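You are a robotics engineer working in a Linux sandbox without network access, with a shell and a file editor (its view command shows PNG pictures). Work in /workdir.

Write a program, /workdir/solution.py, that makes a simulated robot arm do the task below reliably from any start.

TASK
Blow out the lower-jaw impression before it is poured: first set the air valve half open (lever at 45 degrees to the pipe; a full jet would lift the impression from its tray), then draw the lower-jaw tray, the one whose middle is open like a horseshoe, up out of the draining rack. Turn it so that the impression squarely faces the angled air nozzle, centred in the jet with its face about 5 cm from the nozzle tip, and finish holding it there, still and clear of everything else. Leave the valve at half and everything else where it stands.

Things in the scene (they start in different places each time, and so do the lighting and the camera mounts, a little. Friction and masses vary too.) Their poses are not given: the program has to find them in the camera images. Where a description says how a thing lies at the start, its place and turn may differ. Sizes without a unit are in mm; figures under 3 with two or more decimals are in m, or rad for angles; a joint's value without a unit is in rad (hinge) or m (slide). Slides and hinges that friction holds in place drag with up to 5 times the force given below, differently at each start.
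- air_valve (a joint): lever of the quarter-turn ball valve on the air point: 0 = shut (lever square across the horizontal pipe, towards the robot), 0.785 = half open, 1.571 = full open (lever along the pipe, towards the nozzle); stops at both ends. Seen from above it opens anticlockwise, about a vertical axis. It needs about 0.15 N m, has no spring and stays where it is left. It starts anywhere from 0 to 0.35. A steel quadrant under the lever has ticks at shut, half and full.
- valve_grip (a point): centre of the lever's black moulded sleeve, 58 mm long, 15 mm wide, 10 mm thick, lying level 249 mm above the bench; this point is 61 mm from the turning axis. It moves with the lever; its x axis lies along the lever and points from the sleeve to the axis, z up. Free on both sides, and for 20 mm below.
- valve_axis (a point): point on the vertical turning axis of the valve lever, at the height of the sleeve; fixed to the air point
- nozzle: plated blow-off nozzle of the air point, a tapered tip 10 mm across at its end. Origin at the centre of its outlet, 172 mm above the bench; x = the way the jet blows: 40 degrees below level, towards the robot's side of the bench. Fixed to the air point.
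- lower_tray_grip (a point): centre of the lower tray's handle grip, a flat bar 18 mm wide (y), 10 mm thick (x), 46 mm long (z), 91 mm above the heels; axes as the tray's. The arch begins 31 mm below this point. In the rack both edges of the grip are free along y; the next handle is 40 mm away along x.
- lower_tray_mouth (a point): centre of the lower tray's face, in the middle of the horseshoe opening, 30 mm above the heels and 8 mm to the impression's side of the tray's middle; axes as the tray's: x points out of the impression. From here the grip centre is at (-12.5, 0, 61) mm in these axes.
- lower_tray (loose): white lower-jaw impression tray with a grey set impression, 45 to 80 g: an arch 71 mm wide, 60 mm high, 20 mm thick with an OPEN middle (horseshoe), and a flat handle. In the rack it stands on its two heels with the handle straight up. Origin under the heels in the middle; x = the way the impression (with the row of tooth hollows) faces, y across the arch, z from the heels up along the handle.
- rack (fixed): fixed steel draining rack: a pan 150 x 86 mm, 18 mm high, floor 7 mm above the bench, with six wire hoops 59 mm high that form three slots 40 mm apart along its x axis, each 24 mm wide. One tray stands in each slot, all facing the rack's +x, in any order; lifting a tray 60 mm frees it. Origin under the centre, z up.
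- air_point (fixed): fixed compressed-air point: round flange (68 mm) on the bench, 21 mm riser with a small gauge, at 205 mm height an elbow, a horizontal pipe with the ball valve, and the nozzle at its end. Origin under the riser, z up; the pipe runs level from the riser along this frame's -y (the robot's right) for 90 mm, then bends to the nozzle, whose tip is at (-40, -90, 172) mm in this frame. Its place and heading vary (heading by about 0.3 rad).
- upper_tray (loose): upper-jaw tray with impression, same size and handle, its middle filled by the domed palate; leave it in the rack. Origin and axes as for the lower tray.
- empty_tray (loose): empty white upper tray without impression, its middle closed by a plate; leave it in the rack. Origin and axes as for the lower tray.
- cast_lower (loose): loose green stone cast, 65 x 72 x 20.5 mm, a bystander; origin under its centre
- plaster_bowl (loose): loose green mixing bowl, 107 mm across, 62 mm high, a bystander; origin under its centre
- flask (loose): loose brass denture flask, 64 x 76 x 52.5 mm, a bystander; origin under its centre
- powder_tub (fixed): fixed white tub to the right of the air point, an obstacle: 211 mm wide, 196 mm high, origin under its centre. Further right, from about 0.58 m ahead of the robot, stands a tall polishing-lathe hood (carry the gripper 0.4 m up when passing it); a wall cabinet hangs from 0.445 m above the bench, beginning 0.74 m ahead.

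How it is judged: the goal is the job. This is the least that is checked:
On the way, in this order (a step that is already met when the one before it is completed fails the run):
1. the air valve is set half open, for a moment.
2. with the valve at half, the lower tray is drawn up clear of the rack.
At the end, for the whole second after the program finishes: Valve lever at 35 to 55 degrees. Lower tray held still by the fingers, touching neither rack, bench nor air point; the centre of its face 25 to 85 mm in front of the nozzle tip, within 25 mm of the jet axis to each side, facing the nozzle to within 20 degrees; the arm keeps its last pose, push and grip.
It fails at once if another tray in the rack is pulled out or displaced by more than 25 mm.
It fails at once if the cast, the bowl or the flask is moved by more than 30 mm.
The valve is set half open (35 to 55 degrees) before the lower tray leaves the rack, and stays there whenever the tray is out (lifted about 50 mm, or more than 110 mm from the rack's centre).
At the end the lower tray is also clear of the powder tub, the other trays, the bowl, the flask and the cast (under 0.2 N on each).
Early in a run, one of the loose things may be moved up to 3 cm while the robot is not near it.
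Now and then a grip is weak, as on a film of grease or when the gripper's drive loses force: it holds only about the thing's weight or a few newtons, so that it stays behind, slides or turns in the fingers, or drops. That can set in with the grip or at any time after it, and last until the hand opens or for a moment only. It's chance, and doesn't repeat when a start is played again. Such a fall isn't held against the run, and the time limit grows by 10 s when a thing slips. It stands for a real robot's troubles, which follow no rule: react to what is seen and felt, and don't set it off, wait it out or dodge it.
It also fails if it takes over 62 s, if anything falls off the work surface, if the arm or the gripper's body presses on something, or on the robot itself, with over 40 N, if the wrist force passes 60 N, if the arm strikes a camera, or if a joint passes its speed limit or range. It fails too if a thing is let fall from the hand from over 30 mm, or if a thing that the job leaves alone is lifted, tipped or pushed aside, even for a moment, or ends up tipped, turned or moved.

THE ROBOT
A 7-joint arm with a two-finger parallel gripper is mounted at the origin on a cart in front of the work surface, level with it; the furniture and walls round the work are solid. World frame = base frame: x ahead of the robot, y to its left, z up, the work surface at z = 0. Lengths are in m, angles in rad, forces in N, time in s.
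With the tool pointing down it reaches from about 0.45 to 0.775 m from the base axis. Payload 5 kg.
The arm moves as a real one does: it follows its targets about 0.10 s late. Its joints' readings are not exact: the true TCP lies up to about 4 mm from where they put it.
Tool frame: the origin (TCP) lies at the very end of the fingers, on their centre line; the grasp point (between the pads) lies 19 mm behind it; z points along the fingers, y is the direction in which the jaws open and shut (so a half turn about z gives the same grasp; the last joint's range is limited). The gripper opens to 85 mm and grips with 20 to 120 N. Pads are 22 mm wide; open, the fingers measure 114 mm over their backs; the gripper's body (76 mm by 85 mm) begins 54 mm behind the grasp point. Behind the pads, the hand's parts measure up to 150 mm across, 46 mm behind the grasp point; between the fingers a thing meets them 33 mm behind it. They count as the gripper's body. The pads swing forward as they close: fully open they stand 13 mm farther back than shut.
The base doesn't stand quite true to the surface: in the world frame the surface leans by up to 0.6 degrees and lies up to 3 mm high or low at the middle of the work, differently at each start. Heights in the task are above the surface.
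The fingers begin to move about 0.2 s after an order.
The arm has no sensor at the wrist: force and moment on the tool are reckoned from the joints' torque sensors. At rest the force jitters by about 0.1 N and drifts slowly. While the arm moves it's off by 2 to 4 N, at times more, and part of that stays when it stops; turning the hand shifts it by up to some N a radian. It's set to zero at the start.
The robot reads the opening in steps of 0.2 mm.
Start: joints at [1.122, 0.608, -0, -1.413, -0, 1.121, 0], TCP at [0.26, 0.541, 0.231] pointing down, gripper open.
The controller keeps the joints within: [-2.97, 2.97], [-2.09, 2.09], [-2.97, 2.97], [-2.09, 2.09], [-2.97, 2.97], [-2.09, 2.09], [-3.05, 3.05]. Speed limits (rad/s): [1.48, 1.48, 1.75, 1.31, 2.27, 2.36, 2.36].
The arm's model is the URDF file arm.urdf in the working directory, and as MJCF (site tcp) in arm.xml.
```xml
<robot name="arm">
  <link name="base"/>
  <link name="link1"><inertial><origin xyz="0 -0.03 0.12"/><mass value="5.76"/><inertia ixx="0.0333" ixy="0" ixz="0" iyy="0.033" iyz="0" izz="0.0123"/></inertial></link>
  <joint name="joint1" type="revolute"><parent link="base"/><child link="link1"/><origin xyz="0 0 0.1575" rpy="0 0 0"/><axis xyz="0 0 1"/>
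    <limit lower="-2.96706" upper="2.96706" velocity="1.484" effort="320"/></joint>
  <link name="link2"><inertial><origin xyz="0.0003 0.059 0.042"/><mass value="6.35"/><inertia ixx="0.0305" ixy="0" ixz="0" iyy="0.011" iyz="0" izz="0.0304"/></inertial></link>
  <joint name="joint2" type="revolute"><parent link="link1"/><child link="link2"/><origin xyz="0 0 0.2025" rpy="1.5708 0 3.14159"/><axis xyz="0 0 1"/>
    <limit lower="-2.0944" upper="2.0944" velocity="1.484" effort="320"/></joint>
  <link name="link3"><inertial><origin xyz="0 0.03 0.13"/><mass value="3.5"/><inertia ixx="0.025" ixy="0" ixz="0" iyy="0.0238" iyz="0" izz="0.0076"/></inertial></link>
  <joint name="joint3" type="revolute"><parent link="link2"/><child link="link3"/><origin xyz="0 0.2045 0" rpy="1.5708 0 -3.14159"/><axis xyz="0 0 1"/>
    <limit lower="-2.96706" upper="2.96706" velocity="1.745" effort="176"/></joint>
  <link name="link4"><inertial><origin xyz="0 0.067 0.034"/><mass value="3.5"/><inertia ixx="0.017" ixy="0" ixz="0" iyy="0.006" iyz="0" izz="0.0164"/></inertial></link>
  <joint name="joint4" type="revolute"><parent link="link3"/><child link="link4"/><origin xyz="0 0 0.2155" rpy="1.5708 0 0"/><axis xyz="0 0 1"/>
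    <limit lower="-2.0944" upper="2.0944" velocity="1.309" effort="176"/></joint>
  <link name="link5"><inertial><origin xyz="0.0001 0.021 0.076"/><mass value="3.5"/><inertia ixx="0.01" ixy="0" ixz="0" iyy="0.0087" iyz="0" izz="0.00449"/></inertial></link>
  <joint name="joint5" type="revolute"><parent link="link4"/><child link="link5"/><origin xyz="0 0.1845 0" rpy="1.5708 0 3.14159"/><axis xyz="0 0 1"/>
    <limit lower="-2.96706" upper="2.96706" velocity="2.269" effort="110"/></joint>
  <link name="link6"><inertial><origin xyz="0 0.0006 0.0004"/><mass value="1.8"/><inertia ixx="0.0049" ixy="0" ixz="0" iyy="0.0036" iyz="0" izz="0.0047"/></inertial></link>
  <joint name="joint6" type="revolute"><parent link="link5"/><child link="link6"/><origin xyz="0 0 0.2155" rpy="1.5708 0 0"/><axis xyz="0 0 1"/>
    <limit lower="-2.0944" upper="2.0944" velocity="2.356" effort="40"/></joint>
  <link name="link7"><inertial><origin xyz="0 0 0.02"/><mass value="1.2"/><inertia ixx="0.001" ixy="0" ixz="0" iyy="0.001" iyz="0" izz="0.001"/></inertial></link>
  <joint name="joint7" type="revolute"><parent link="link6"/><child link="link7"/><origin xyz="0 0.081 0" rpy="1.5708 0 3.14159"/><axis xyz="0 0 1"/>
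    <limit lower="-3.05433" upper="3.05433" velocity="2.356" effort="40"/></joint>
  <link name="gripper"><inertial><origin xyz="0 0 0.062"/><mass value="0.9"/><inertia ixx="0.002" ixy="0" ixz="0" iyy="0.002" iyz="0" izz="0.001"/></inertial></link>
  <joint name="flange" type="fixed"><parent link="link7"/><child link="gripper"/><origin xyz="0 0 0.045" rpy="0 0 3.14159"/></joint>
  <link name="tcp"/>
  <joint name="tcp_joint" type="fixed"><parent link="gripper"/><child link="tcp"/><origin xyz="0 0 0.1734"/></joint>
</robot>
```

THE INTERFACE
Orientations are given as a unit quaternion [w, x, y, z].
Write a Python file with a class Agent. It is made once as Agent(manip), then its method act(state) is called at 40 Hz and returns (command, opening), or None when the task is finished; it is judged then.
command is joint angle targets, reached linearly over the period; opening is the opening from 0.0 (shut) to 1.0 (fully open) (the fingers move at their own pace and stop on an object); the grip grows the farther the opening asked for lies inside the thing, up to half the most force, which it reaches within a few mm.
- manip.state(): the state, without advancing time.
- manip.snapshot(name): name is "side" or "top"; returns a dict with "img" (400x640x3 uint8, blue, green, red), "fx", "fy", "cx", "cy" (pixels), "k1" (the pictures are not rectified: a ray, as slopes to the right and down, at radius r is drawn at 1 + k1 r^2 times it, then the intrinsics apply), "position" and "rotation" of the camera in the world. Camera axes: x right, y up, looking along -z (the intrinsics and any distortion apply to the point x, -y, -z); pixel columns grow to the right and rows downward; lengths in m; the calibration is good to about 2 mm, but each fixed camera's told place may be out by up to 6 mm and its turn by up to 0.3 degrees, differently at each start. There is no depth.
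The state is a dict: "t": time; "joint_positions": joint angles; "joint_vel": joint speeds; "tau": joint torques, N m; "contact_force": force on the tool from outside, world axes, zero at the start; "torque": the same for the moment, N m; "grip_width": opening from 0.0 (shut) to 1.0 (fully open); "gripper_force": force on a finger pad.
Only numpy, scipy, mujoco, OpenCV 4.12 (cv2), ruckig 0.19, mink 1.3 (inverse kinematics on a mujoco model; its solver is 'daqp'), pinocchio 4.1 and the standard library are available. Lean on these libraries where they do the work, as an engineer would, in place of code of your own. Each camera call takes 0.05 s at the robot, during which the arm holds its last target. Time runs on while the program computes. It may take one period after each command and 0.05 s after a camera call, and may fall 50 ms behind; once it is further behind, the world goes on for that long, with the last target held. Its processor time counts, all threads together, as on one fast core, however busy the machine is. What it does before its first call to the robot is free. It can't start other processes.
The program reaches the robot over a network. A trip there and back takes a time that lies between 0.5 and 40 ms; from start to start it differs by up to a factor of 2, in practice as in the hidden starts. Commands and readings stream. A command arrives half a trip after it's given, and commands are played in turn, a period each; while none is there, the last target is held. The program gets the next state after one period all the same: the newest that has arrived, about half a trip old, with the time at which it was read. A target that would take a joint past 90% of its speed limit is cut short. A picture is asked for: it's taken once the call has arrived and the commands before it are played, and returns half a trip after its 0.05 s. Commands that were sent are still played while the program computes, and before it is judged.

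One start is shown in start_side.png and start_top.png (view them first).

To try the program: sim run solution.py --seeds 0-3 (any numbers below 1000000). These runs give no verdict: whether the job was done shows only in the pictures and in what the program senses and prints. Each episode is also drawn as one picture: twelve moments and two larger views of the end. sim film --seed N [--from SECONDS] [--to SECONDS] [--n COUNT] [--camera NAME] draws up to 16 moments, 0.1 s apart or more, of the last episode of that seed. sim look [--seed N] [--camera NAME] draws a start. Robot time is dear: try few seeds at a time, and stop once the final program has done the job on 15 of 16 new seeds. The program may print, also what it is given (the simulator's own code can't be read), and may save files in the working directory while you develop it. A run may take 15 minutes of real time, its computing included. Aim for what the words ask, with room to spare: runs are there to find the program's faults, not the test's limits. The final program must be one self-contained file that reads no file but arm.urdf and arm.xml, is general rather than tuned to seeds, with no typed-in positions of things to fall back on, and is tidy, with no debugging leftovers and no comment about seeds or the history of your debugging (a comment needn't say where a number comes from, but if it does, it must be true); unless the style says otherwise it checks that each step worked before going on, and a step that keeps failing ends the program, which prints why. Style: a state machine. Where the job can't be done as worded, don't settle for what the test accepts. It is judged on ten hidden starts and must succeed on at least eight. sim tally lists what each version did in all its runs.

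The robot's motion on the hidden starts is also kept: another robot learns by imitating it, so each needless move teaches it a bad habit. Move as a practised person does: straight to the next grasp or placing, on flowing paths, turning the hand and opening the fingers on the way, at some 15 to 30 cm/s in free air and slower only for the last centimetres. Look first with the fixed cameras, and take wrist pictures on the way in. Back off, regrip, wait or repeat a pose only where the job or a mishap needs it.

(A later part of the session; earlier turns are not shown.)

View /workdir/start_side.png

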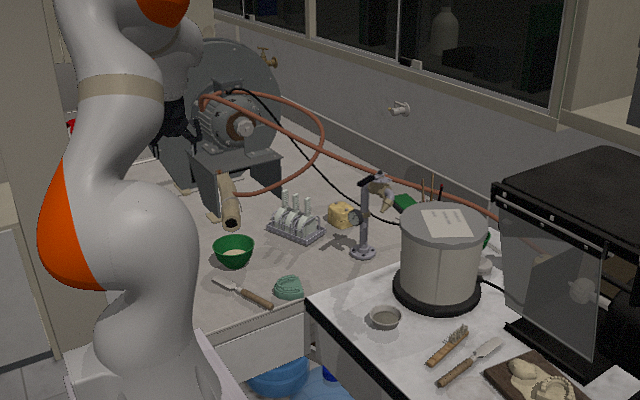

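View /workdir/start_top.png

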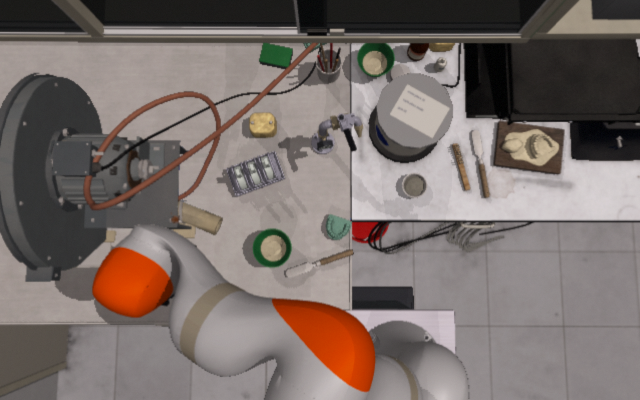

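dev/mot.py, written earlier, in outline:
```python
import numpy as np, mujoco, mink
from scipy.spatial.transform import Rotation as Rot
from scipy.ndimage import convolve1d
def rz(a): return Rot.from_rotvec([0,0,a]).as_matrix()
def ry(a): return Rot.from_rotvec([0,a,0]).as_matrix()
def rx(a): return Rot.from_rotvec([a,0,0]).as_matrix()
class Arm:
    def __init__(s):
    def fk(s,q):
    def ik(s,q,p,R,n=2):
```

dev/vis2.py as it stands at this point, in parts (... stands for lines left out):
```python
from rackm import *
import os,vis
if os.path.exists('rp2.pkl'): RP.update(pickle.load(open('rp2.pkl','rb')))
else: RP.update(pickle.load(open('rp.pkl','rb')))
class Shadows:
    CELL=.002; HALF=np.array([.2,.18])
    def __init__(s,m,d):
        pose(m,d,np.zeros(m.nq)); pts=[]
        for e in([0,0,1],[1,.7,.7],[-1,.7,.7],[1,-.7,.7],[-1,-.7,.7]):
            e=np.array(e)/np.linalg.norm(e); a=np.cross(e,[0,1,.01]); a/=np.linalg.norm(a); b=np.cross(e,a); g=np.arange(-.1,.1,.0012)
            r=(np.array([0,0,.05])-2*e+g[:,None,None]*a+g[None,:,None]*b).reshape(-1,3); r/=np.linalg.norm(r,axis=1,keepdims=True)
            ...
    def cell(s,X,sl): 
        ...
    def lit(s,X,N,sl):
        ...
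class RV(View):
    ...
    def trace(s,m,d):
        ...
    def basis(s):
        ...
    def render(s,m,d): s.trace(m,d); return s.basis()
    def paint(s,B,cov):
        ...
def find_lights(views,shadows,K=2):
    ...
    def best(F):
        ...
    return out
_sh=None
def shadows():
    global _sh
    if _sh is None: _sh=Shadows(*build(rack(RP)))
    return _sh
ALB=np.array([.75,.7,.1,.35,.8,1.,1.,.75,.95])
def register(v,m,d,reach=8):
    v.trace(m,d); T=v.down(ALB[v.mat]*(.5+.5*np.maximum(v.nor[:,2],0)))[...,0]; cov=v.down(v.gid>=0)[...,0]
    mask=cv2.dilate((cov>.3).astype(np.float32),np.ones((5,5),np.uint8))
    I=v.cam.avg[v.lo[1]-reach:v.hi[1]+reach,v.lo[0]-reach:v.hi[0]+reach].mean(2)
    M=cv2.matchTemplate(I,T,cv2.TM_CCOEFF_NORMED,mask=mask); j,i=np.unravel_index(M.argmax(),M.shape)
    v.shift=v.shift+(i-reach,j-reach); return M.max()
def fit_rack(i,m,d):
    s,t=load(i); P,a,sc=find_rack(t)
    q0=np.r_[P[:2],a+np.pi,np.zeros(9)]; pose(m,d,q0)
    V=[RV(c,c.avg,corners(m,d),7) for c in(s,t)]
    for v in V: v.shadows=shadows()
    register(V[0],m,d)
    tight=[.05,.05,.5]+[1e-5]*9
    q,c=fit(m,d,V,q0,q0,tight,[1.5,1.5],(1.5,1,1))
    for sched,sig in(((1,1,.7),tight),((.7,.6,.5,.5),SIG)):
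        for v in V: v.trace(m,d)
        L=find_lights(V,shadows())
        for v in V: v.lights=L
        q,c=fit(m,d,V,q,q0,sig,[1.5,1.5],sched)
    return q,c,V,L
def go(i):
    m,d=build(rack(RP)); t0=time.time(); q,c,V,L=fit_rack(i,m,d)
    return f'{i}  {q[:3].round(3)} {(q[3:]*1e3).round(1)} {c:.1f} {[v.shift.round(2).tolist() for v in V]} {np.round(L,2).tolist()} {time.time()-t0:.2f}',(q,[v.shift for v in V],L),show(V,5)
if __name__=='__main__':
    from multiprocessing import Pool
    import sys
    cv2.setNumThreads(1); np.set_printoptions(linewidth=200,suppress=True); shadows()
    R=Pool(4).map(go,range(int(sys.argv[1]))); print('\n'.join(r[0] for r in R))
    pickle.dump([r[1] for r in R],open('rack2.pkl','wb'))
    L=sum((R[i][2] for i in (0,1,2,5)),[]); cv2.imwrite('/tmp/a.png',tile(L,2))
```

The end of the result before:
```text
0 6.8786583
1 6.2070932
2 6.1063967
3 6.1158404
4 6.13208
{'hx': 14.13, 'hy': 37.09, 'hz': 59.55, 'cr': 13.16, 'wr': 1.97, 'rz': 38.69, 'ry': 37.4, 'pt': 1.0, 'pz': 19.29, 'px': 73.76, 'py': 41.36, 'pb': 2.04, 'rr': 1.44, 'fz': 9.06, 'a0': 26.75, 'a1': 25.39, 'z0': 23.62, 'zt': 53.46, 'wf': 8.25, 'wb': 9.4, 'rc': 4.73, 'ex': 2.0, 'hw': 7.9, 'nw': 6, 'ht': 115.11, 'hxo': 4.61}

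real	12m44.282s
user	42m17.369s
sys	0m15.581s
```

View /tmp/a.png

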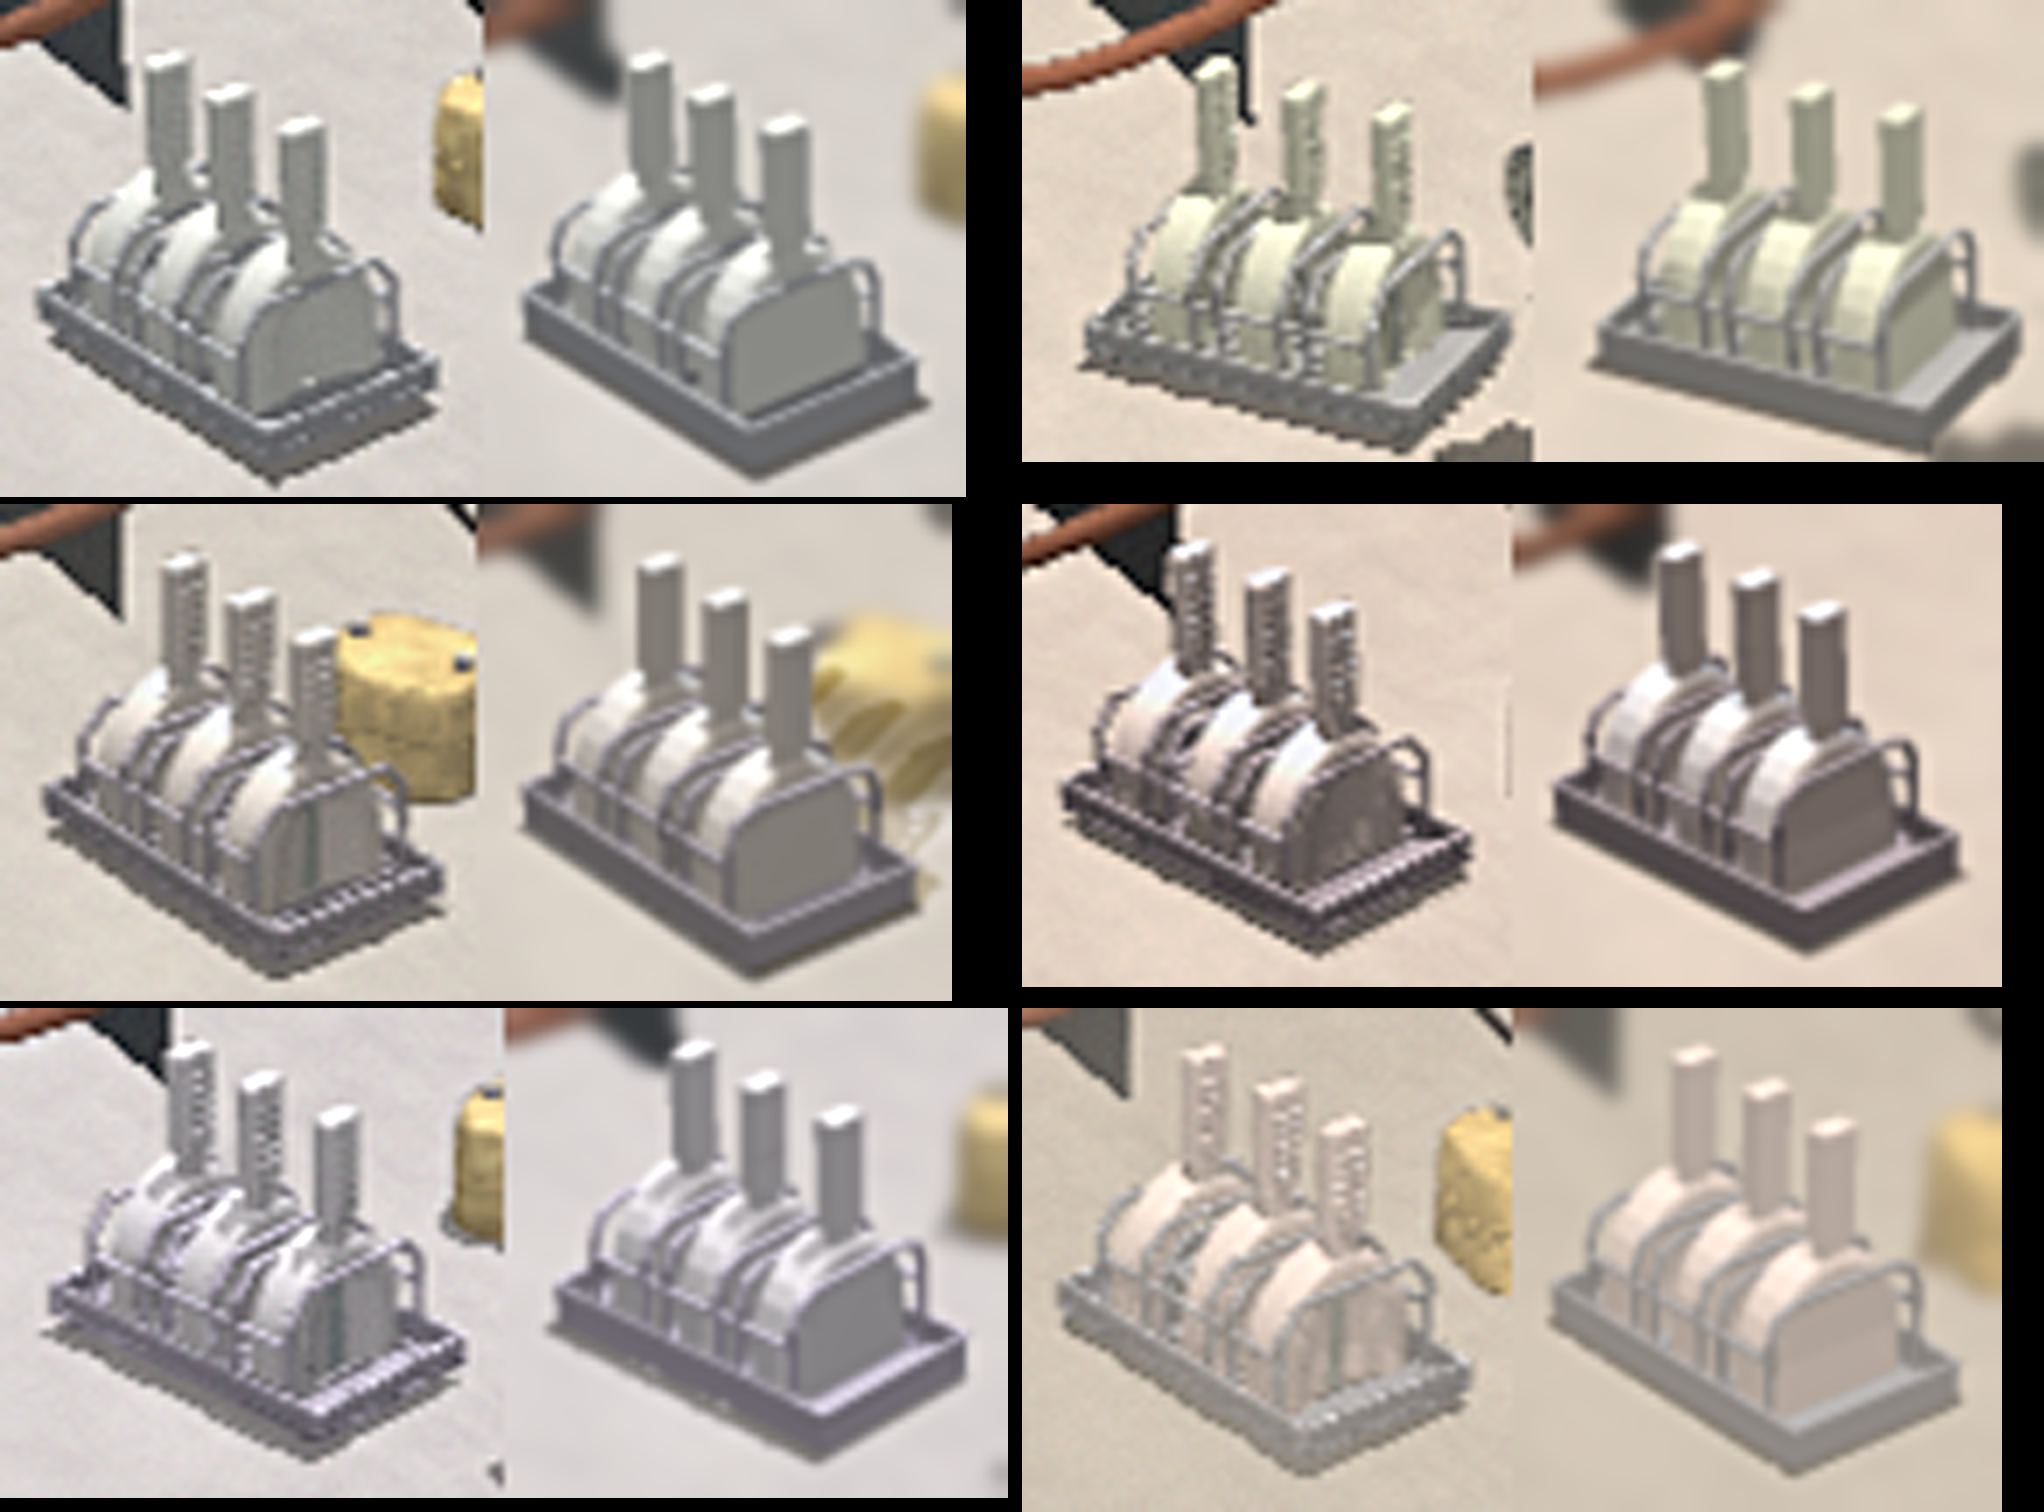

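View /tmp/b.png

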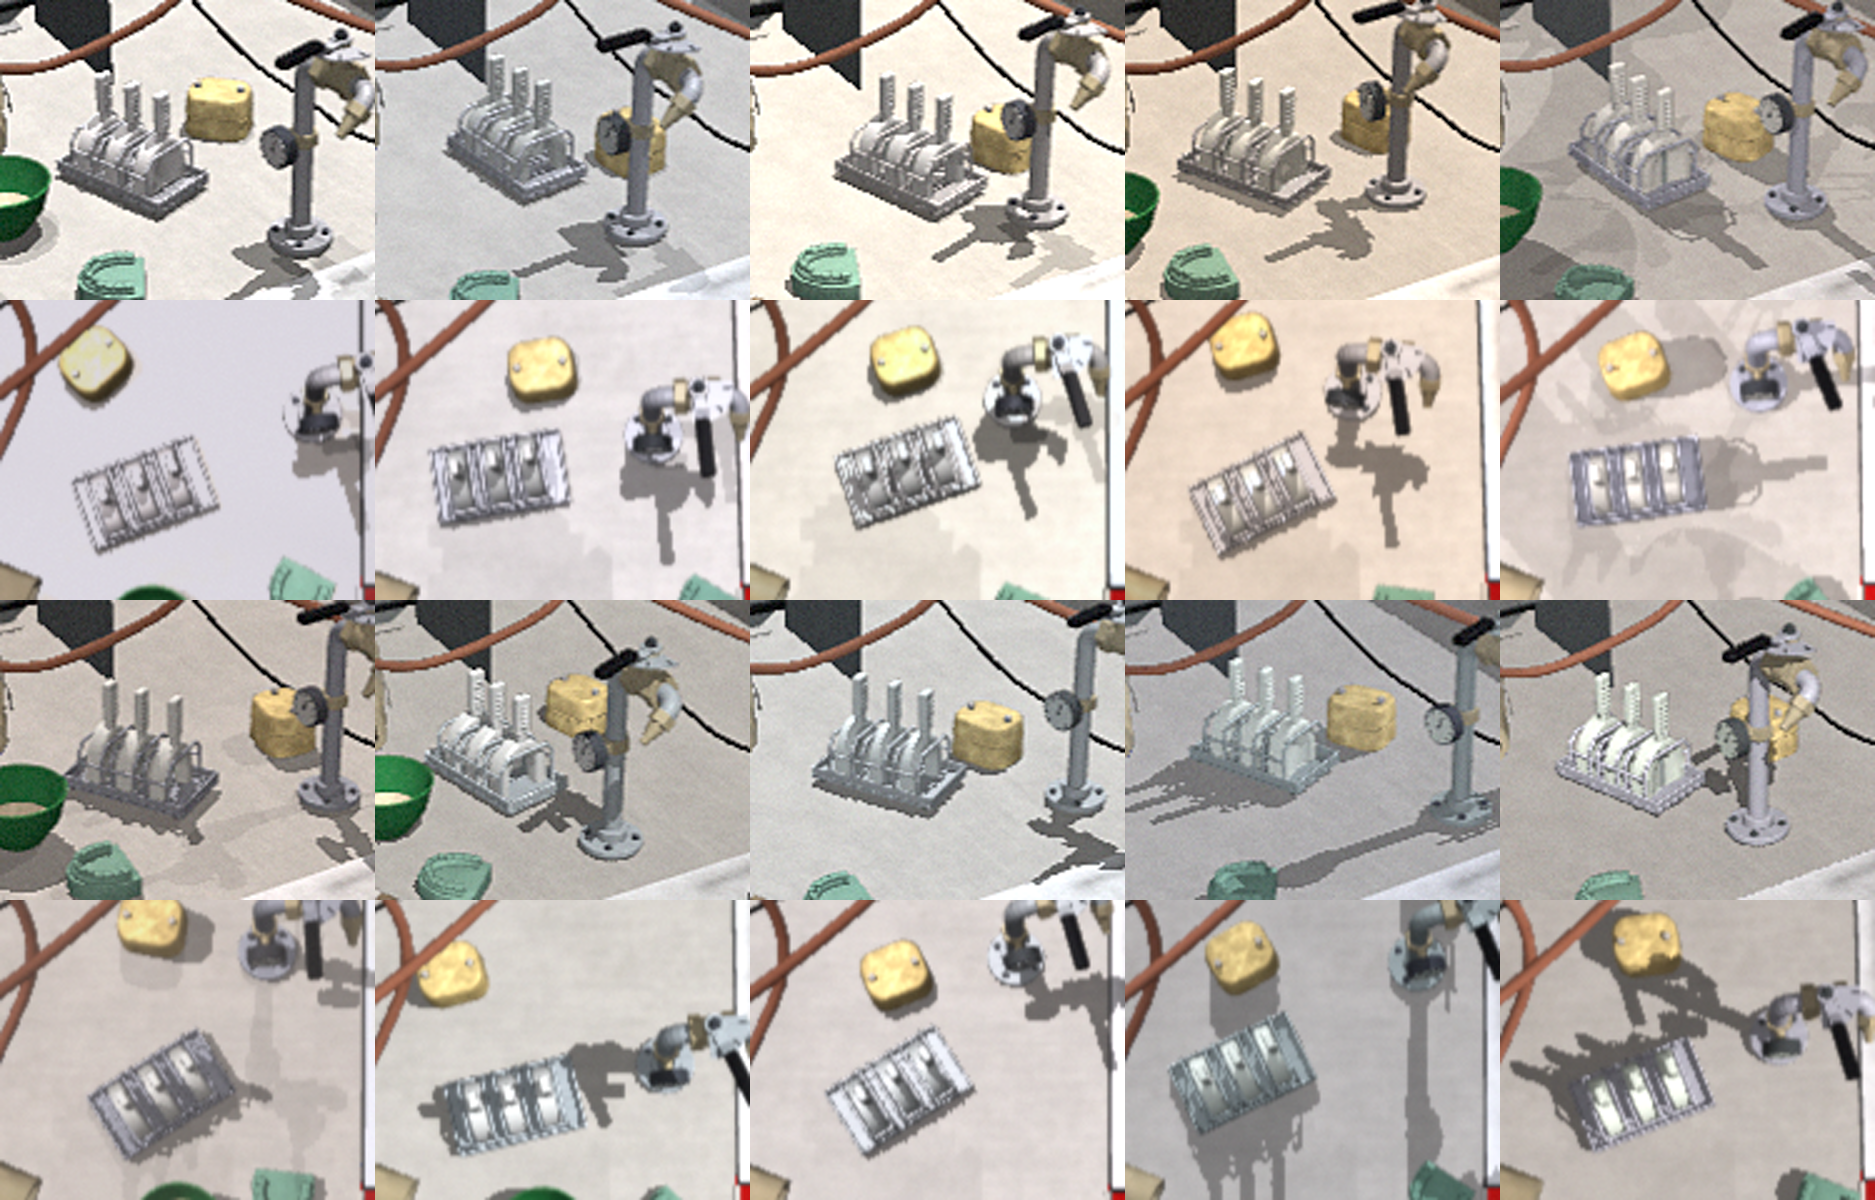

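```bash
cd /workdir/dev; export OMP_NUM_THREADS=1; python - <<'E'
import pickle
p=pickle.load(open('rp3.pkl','rb'))
p.update(hx=14,hy=37.3,hz=57.6,cr=13,wr=1.8,rz=36.8,ry=37.8,pz=17.3,px=73.8,py=41.6,pb=2,rr=1.4,fz=7,a0=27.1,a1=25.7,z0=22.5,zt=51.8,wf=8.3,wb=8.2,rc=4,hw=8.4,ht=113.5,hxo=4.5)
pickle.dump(p,open('rp2.pkl','wb'))
s=open('vis2.py').read()
a=s.index('ALB='); b=s.index('def go(')
s=s[:a]+'''def register(v,m,d,reach=8):
    v.trace(m,d); sh=np.c_[np.ones(len(v.gid)),np.maximum(v.nor[:,2],0)]; mat=np.where(v.mat==7,0,v.mat)
    B=v.down(np.hstack([(mat==k)[:,None]*sh for k in np.unique(mat[mat>=0])]+[(v.gid<0)[:,None]]))
    mask=cv2.dilate((B[...,-1]<.7).astype(np.uint8),np.ones((5,5),np.uint8))>0
    Q=np.linalg.qr(B[mask])[0].astype(np.float32)
    I=np.log(v.cam.avg[v.lo[1]-reach:v.hi[1]+reach,v.lo[0]-reach:v.hi[0]+reach]+5); g=I.mean(2); I=np.dstack([g,4*(I[...,1]-g),2*(I[...,0]-I[...,2])])
    W=np.lib.stride_tricks.sliding_window_view(I,mask.shape,(0,1))[...,mask]; W=W-W.mean(-1,keepdims=True)
    M=((W@Q)**2).sum((2,3))/(W**2).sum((2,3)); j,i=np.unravel_index(M.argmax(),M.shape)
    v.shift=v.shift+(i-reach,j-reach); return M.max()
def peaks(F,G,l,w,rim,angles,n):
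    R=np.array([cv2.filter2D(F,-1,bar_kernel(l,w,rim,a)) for a in angles]); M=R.max(0); out=[]
    for _ in range(n):
        i,j=np.unravel_index(M.argmax(),M.shape); out.append((G[i,j],angles[R[:,i,j].argmax()])); M[np.linalg.norm(G-G[i,j],axis=2)<l/2]=-9
    return out
def fit_rack(i,m,d):
    s,t=load(i)
    g=np.log(t.avg.mean(2)+10); e=np.minimum(np.hypot(cv2.Sobel(g,-1,1,0,ksize=1),cv2.Sobel(g,-1,0,1,ksize=1)),.08)
    C=[]
    for P,a in peaks(*plan_view(t,e,.018),.155,.091,.015,np.radians(np.arange(0,180,4)),3):
      for h in (a,a+np.pi):
        q0=np.r_[P[:2],h,np.zeros(9)]; pose(m,d,q0)
        V=[RV(c,c.avg,corners(m,d),3,ss=1) for c in(s,t)]
        C.append((register(V[0],m,d)+register(V[1],m,d,3),q0,[v.shift for v in V]))
    print(i,np.round([c[0] for c in C],2))
    _,q0,sh=max(C,key=lambda c:c[0]); pose(m,d,q0)
    V=[RV(c,c.avg,corners(m,d),7) for c in(s,t)]
    for v,e in zip(V,sh): v.shadows=shadows(); v.shift=e
    tight=[.05,.05,.5]+[1e-5]*9
    q,c=fit(m,d,V,q0,q0,tight,[1.5,1.5],(1,1))
    for sched,sig in(((1,.7),tight),((.7,.6,.5,.5),SIG)):
        for v in V: v.trace(m,d)
        L=find_lights(V,shadows())
        for v in V: v.lights=L
        q,c=fit(m,d,V,q,q0,sig,[1.5,1.5],sched)
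    return q,c,V,L
'''+s[b:]
s=s.replace("class Shadows","SIG=[.05,.05,.5]+[.0002,.0005,.002]*3\nclass Shadows")
open('vis2.py','w').write(s)
E
time python vis2.py 85 > /tmp/o.txt; grep -E '^[0-9]+ \[' /tmp/o.txt | sort -n | awk '{printf "%s   ", $0; if(NR%3==0) print ""}'; echo; grep -E '^(24|28|31|48|52|60|65|73|76|20|74)  ' /tmp/o.txt
cat > t10.py <<'E'
from vis2 import *
from mot import rz
A=pickle.load(open('rack2.pkl','rb')); L=[]
for i in sorted(range(85),key=lambda i:A[i][0][2]):
    s,t=load(i); q,sh,_=A[i]; y,z=np.meshgrid(np.arange(42,-42,-.55),np.arange(64,0,-.55))
    X=(np.stack([0*y-50+q[3]*1e3,y+q[4]*1e3,z+7],-1)*1e-3)@rz(q[2]).T+[q[0],q[1],0]
    im=cv2.remap(s.avg,(s.proj(X)+sh[0]).astype(np.float32),None,cv2.INTER_CUBIC); im=np.clip((im/np.median(im,(0,1))-1)*260+150,0,255).astype(np.uint8)
    cv2.putText(im,str(i),(2,14),0,.55,(0,0,255),2); L.append(im)
cv2.imwrite('/tmp/a.png',tile(L,12))
E
python t10.py
```

View /tmp/a.png

```text
0 [0.84 0.7  0.33 0.33 0.24 0.23]   1 [0.92 0.89 0.26 0.25 0.16 0.17]   2 [0.81 0.67 0.29 0.3  0.14 0.13]   
3 [1.07 0.77 0.51 0.54 0.24 0.2 ]   4 [1.01 0.71 0.28 0.34 0.24 0.23]   5 [1.06 0.71 0.26 0.3  0.24 0.2 ]   
6 [0.96 0.59 0.23 0.23 0.17 0.21]   7 [1.18 0.77 0.26 0.27 0.32 0.31]   8 [0.93 0.63 0.17 0.18 0.17 0.19]   
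9 [0.96 0.59 0.15 0.16 0.19 0.19]   10 [1.21 1.03 0.25 0.23 0.28 0.29]   11 [0.55 0.38 0.13 0.15 0.2  0.2 ]   
12 [0.82 0.47 0.2  0.22 0.17 0.17]   13 [0.98 0.62 0.26 0.25 0.18 0.18]   14 [1.08 0.84 0.27 0.23 0.34 0.33]   
15 [0.86 0.57 0.23 0.24 0.26 0.24]   16 [0.84 0.6  0.21 0.19 0.32 0.32]   17 [0.92 0.67 0.29 0.22 0.16 0.14]   
18 [0.91 0.6  0.21 0.17 0.23 0.23]   19 [1.02 0.6  0.23 0.21 0.28 0.3 ]   20 [0.71 0.6  0.2  0.19 0.13 0.14]   
21 [0.99 0.71 0.15 0.16 0.14 0.13]   22 [0.92 0.66 0.37 0.34 0.25 0.2 ]   23 [0.5  0.42 0.25 0.25 0.16 0.15]   
24 [0.84 0.61 0.15 0.17 0.38 0.33]   25 [0.61 0.5  0.22 0.21 0.33 0.32]   26 [1.04 0.69 0.21 0.21 0.26 0.24]   
27 [0.87 0.7  0.25 0.22 0.14 0.13]   28 [0.69 0.52 0.16 0.19 0.25 0.31]   29 [1.03 0.76 0.21 0.21 0.28 0.26]   
30 [0.7  0.62 0.2  0.24 0.18 0.19]   31 [0.68 0.58 0.09 0.13 0.25 0.26]   32 [1.08 0.68 0.17 0.17 0.32 0.31]   
33 [0.22 0.22 0.97 0.78 0.24 0.22]   34 [0.9  0.74 0.2  0.18 0.19 0.19]   35 [0.9  0.68 0.19 0.21 0.18 0.17]   
36 [0.98 0.74 0.14 0.14 0.2  0.2 ]   37 [1.13 0.76 0.17 0.16 0.25 0.24]   38 [1.03 0.65 0.14 0.15 0.24 0.23]   
39 [0.98 0.56 0.23 0.25 0.27 0.28]   40 [0.9  0.62 0.18 0.19 0.24 0.24]   41 [0.93 0.6  0.24 0.22 0.16 0.18]   
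42 [0.8  0.57 0.26 0.27 0.22 0.18]   43 [1.13 0.83 0.24 0.25 0.22 0.2 ]   44 [0.18 0.18 0.55 0.53 0.15 0.15]   
45 [0.86 0.56 0.22 0.22 0.15 0.15]   46 [1.06 0.83 0.25 0.26 0.24 0.21]   47 [0.96 0.57 0.28 0.25 0.45 0.43]   
48 [0.18 0.19 0.73 0.52 0.16 0.16]   49 [0.97 0.58 0.23 0.25 0.22 0.22]   50 [0.53 0.46 0.19 0.19 0.15 0.14]   
51 [1.02 0.66 0.18 0.18 0.27 0.29]   52 [1.11 0.88 0.14 0.12 0.28 0.26]   53 [0.85 0.74 0.5  0.47 0.22 0.23]   
54 [1.08 0.83 0.15 0.16 0.18 0.17]   55 [0.77 0.54 0.22 0.2  0.31 0.29]   56 [0.84 0.79 0.16 0.13 0.24 0.2 ]   
57 [1.09 0.74 0.2  0.17 0.31 0.32]   58 [0.79 0.63 0.25 0.23 0.18 0.16]   59 [1.02 0.67 0.23 0.23 0.17 0.16]   
60 [0.15 0.16 0.83 0.62 0.3  0.28]   61 [1.04 0.7  0.16 0.16 0.14 0.14]   62 [0.85 0.5  0.21 0.19 0.15 0.14]   
63 [0.79 0.7  0.23 0.22 0.17 0.14]   64 [1.05 0.66 0.2  0.19 0.16 0.13]   65 [0.6  0.57 0.28 0.28 0.15 0.14]   
66 [1.06 0.67 0.21 0.2  0.15 0.16]   67 [0.21 0.2  0.14 0.14 0.18 0.18]   68 [0.58 0.51 0.16 0.15 0.24 0.24]   
69 [1.18 0.89 0.3  0.28 0.19 0.2 ]   70 [1.08 0.91 0.26 0.26 0.17 0.18]   71 [0.96 0.73 0.3  0.24 0.13 0.14]   
72 [0.89 0.76 0.24 0.24 0.18 0.15]   73 [0.75 0.52 0.45 0.41 0.18 0.19]   74 [0.57 0.45 0.18 0.17 0.25 0.25]   
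75 [0.89 0.7  0.36 0.35 0.25 0.23]   76 [0.76 0.58 0.26 0.25 0.13 0.14]   77 [0.7  0.54 0.16 0.15 0.12 0.13]   
78 [1.2  0.79 0.35 0.32 0.26 0.24]   79 [1.15 0.89 0.3  0.26 0.35 0.34]   80 [0.9  0.69 0.34 0.34 0.32 0.27]   
81 [0.9  0.65 0.21 0.2  0.29 0.28]   82 [0.91 0.57 0.26 0.2  0.33 0.31]   83 [0.96 0.58 0.18 0.16 0.13 0.17]   
84 [1.03 0.82 0.22 0.21 0.26 0.26]   
20  [0.507 0.388 1.931] [-0.7 -1.7  0.5 -0.6 -1.7  0.4 -0.2 -0.2  0.3] 9.4 [[-0.08, 0.46], [-0.16, -0.2]] [[-0.73, 0.7], [0.7, 1.0]] 3.37
24  [0.507 0.383 1.93 ] [ 0.5 -1.6 -0.4 -0.2 -0.1 -0.4  0.   0.3 -0.4] 13.3 [[-0.25, 1.34], [-0.47, -0.6]] [[-0.07, -0.2], [0.1, 0.23]] 4.86
28  [0.531 0.406 1.716] [ 0.1 -1.5 -0.1 -0.4 -0.2  0.2 -0.3  1.2 -0. ] 11.4 [[-0.14, 1.71], [-0.68, -0.54]] [[-0.17, -0.23], [0.03, 0.2]] 4.47
31  [0.535 0.367 1.916] [ 0.3 -0.3  0.3  0.2 -0.9  0.5  0.7 -0.3  0.2] 15.5 [[0.33, 0.64], [-0.43, 0.13]] [[1.27, -0.13], [-0.27, -0.03]] 4.79
48  [0.511 0.395 2.01 ] [-0.1 -0.3 -1.   0.1  1.3 -0.3  0.1 -1.  -0.5] 8.8 [[0.01, 0.39], [-0.17, -0.09]] [[-0.17, -0.37], [1.2, -0.27]] 4.66
52  [0.522 0.393 1.702] [-0.4 -0.5  0.4 -0.   2.1 -0.2 -0.1  1.  -0.4] 7.3 [[0.06, 0.08], [-0.06, 0.02]] [[1.27, -0.07], [-0.47, -0.2]] 4.44
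60  [0.508 0.365 2.143] [-0.   0.5  0.4  0.2  0.1  0.  -0.4 -0.7  0.4] 4.4 [[-0.25, -0.19], [0.25, -0.19]] [[0.5, -0.57], [-0.93, -0.87]] 3.39
65  [0.493 0.407 1.795] [-0.2 -0.7 -0.5 -0.4  0.8 -0.   0.6 -1.6  0.1] 19.1 [[2.67, 2.89], [-2.41, 1.72]] [[1.27, 0.2], [-0.87, -0.8]] 3.80
73  [0.512 0.376 2.14 ] [ 0.1 -0.1  0.2 -0.5 -2.   1.2  0.2 -0.5 -0. ] 12.5 [[-0.22, 2.66], [-1.02, -0.85]] [[-0.03, -0.33], [0.3, 1.13]] 5.13
74  [0.533 0.387 2.   ] [ 0.   0.5 -0.2 -0.  -0.7 -0.1  0.3  0.3 -0.5] 8.3 [[0.26, 1.32], [-0.66, -0.15]] [[-0.4, 0.47], [1.0, 0.43]] 4.89
76  [0.533 0.414 2.02 ] [-0.1 -1.1 -0.3 -0.4 -1.2 -0.  -0.4 -0.5 -0.2] 5.3 [[-0.04, 0.23], [-0.08, -0.1]] [[-0.53, -1.17], [0.5, 1.0]] 4.01

real	1m51.119s
user	5m56.299s
sys	0m42.857s
```

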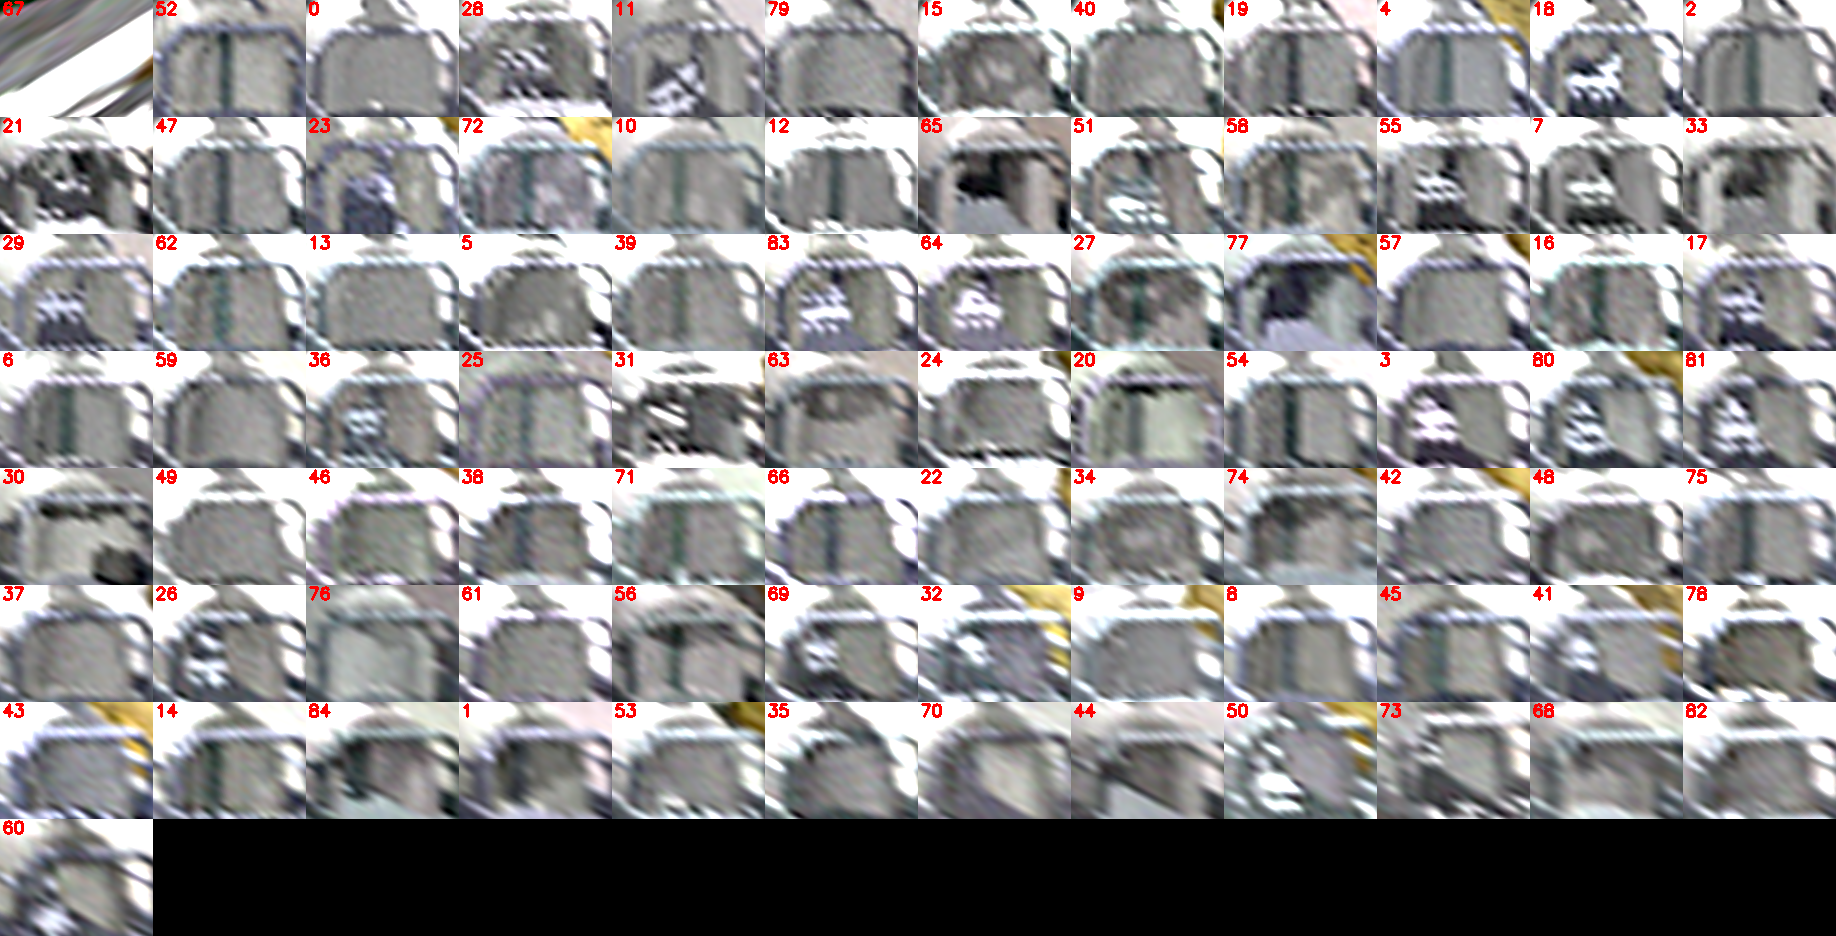

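```bash
cd /workdir/dev; export OMP_NUM_THREADS=1; cat > t11.py <<'E'
from vis2 import *
import cProfile,pstats
cv2.setNumThreads(1)
shadows(); L=[]
pr=cProfile.Profile(); pr.enable()
for i in (24,28,31,65,73): L+=go(i)[2]
pr.disable(); pstats.Stats(pr).sort_stats('tottime').print_stats(14)
cv2.imwrite('/tmp/a.png',tile(L,2))
s,t=load(67); cv2.imwrite('/tmp/b.png',cv2.resize(t.img[60:260,160:420],None,fx=3,fy=3))
E
python t11.py | cut -c1-150
```

View /tmp/a.png

View /tmp/b.png

```text
24 [0.84 0.61 0.15 0.17 0.38 0.33]
28 [0.69 0.52 0.16 0.19 0.25 0.31]
31 [0.68 0.58 0.09 0.13 0.25 0.26]
65 [0.6  0.57 0.28 0.28 0.15 0.14]
73 [0.75 0.52 0.45 0.41 0.18 0.19]
         275490 function calls (275170 primitive calls) in 18.899 seconds

   Ordered by: internal time
   List reduced from 285 to 14 due to restriction <14>

   ncalls  tottime  percall  cumtime  percall filename:lineno(function)
      160    3.761    0.024    3.761    0.024 {built-in method mujoco._functions.mj_multiRay}
      225    3.687    0.016    3.687    0.016 {filter2D}
       40    2.874    0.072    2.949    0.074 /workdir/dev/vis2.py:59(best)
     4497    1.478    0.000    1.478    0.000 {method 'reduce' of 'numpy.ufunc' objects}
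     5430    1.195    0.000    3.117    0.001 /workdir/dev/vis2.py:19(lit)
     6247    1.129    0.000    1.645    0.000 /workdir/dev/vis2.py:16(cell)
       60    0.973    0.016    2.401    0.040 /workdir/dev/vis2.py:71(register)
     6980    0.343    0.000    0.343    0.000 {built-in method numpy.array}
      160    0.330    0.002    0.786    0.005 /workdir/dev/common.py:11(ray)
       15    0.322    0.021    5.111    0.341 /workdir/dev/vis.py:77(fit)
      160    0.317    0.002    4.981    0.031 /workdir/dev/vis2.py:27(trace)
       80    0.200    0.002    0.336    0.004 /workdir/dev/vis2.py:41(paint)
    14999    0.175    0.000    0.175    0.000 {method 'astype' of 'numpy.ndarray' objects}
```

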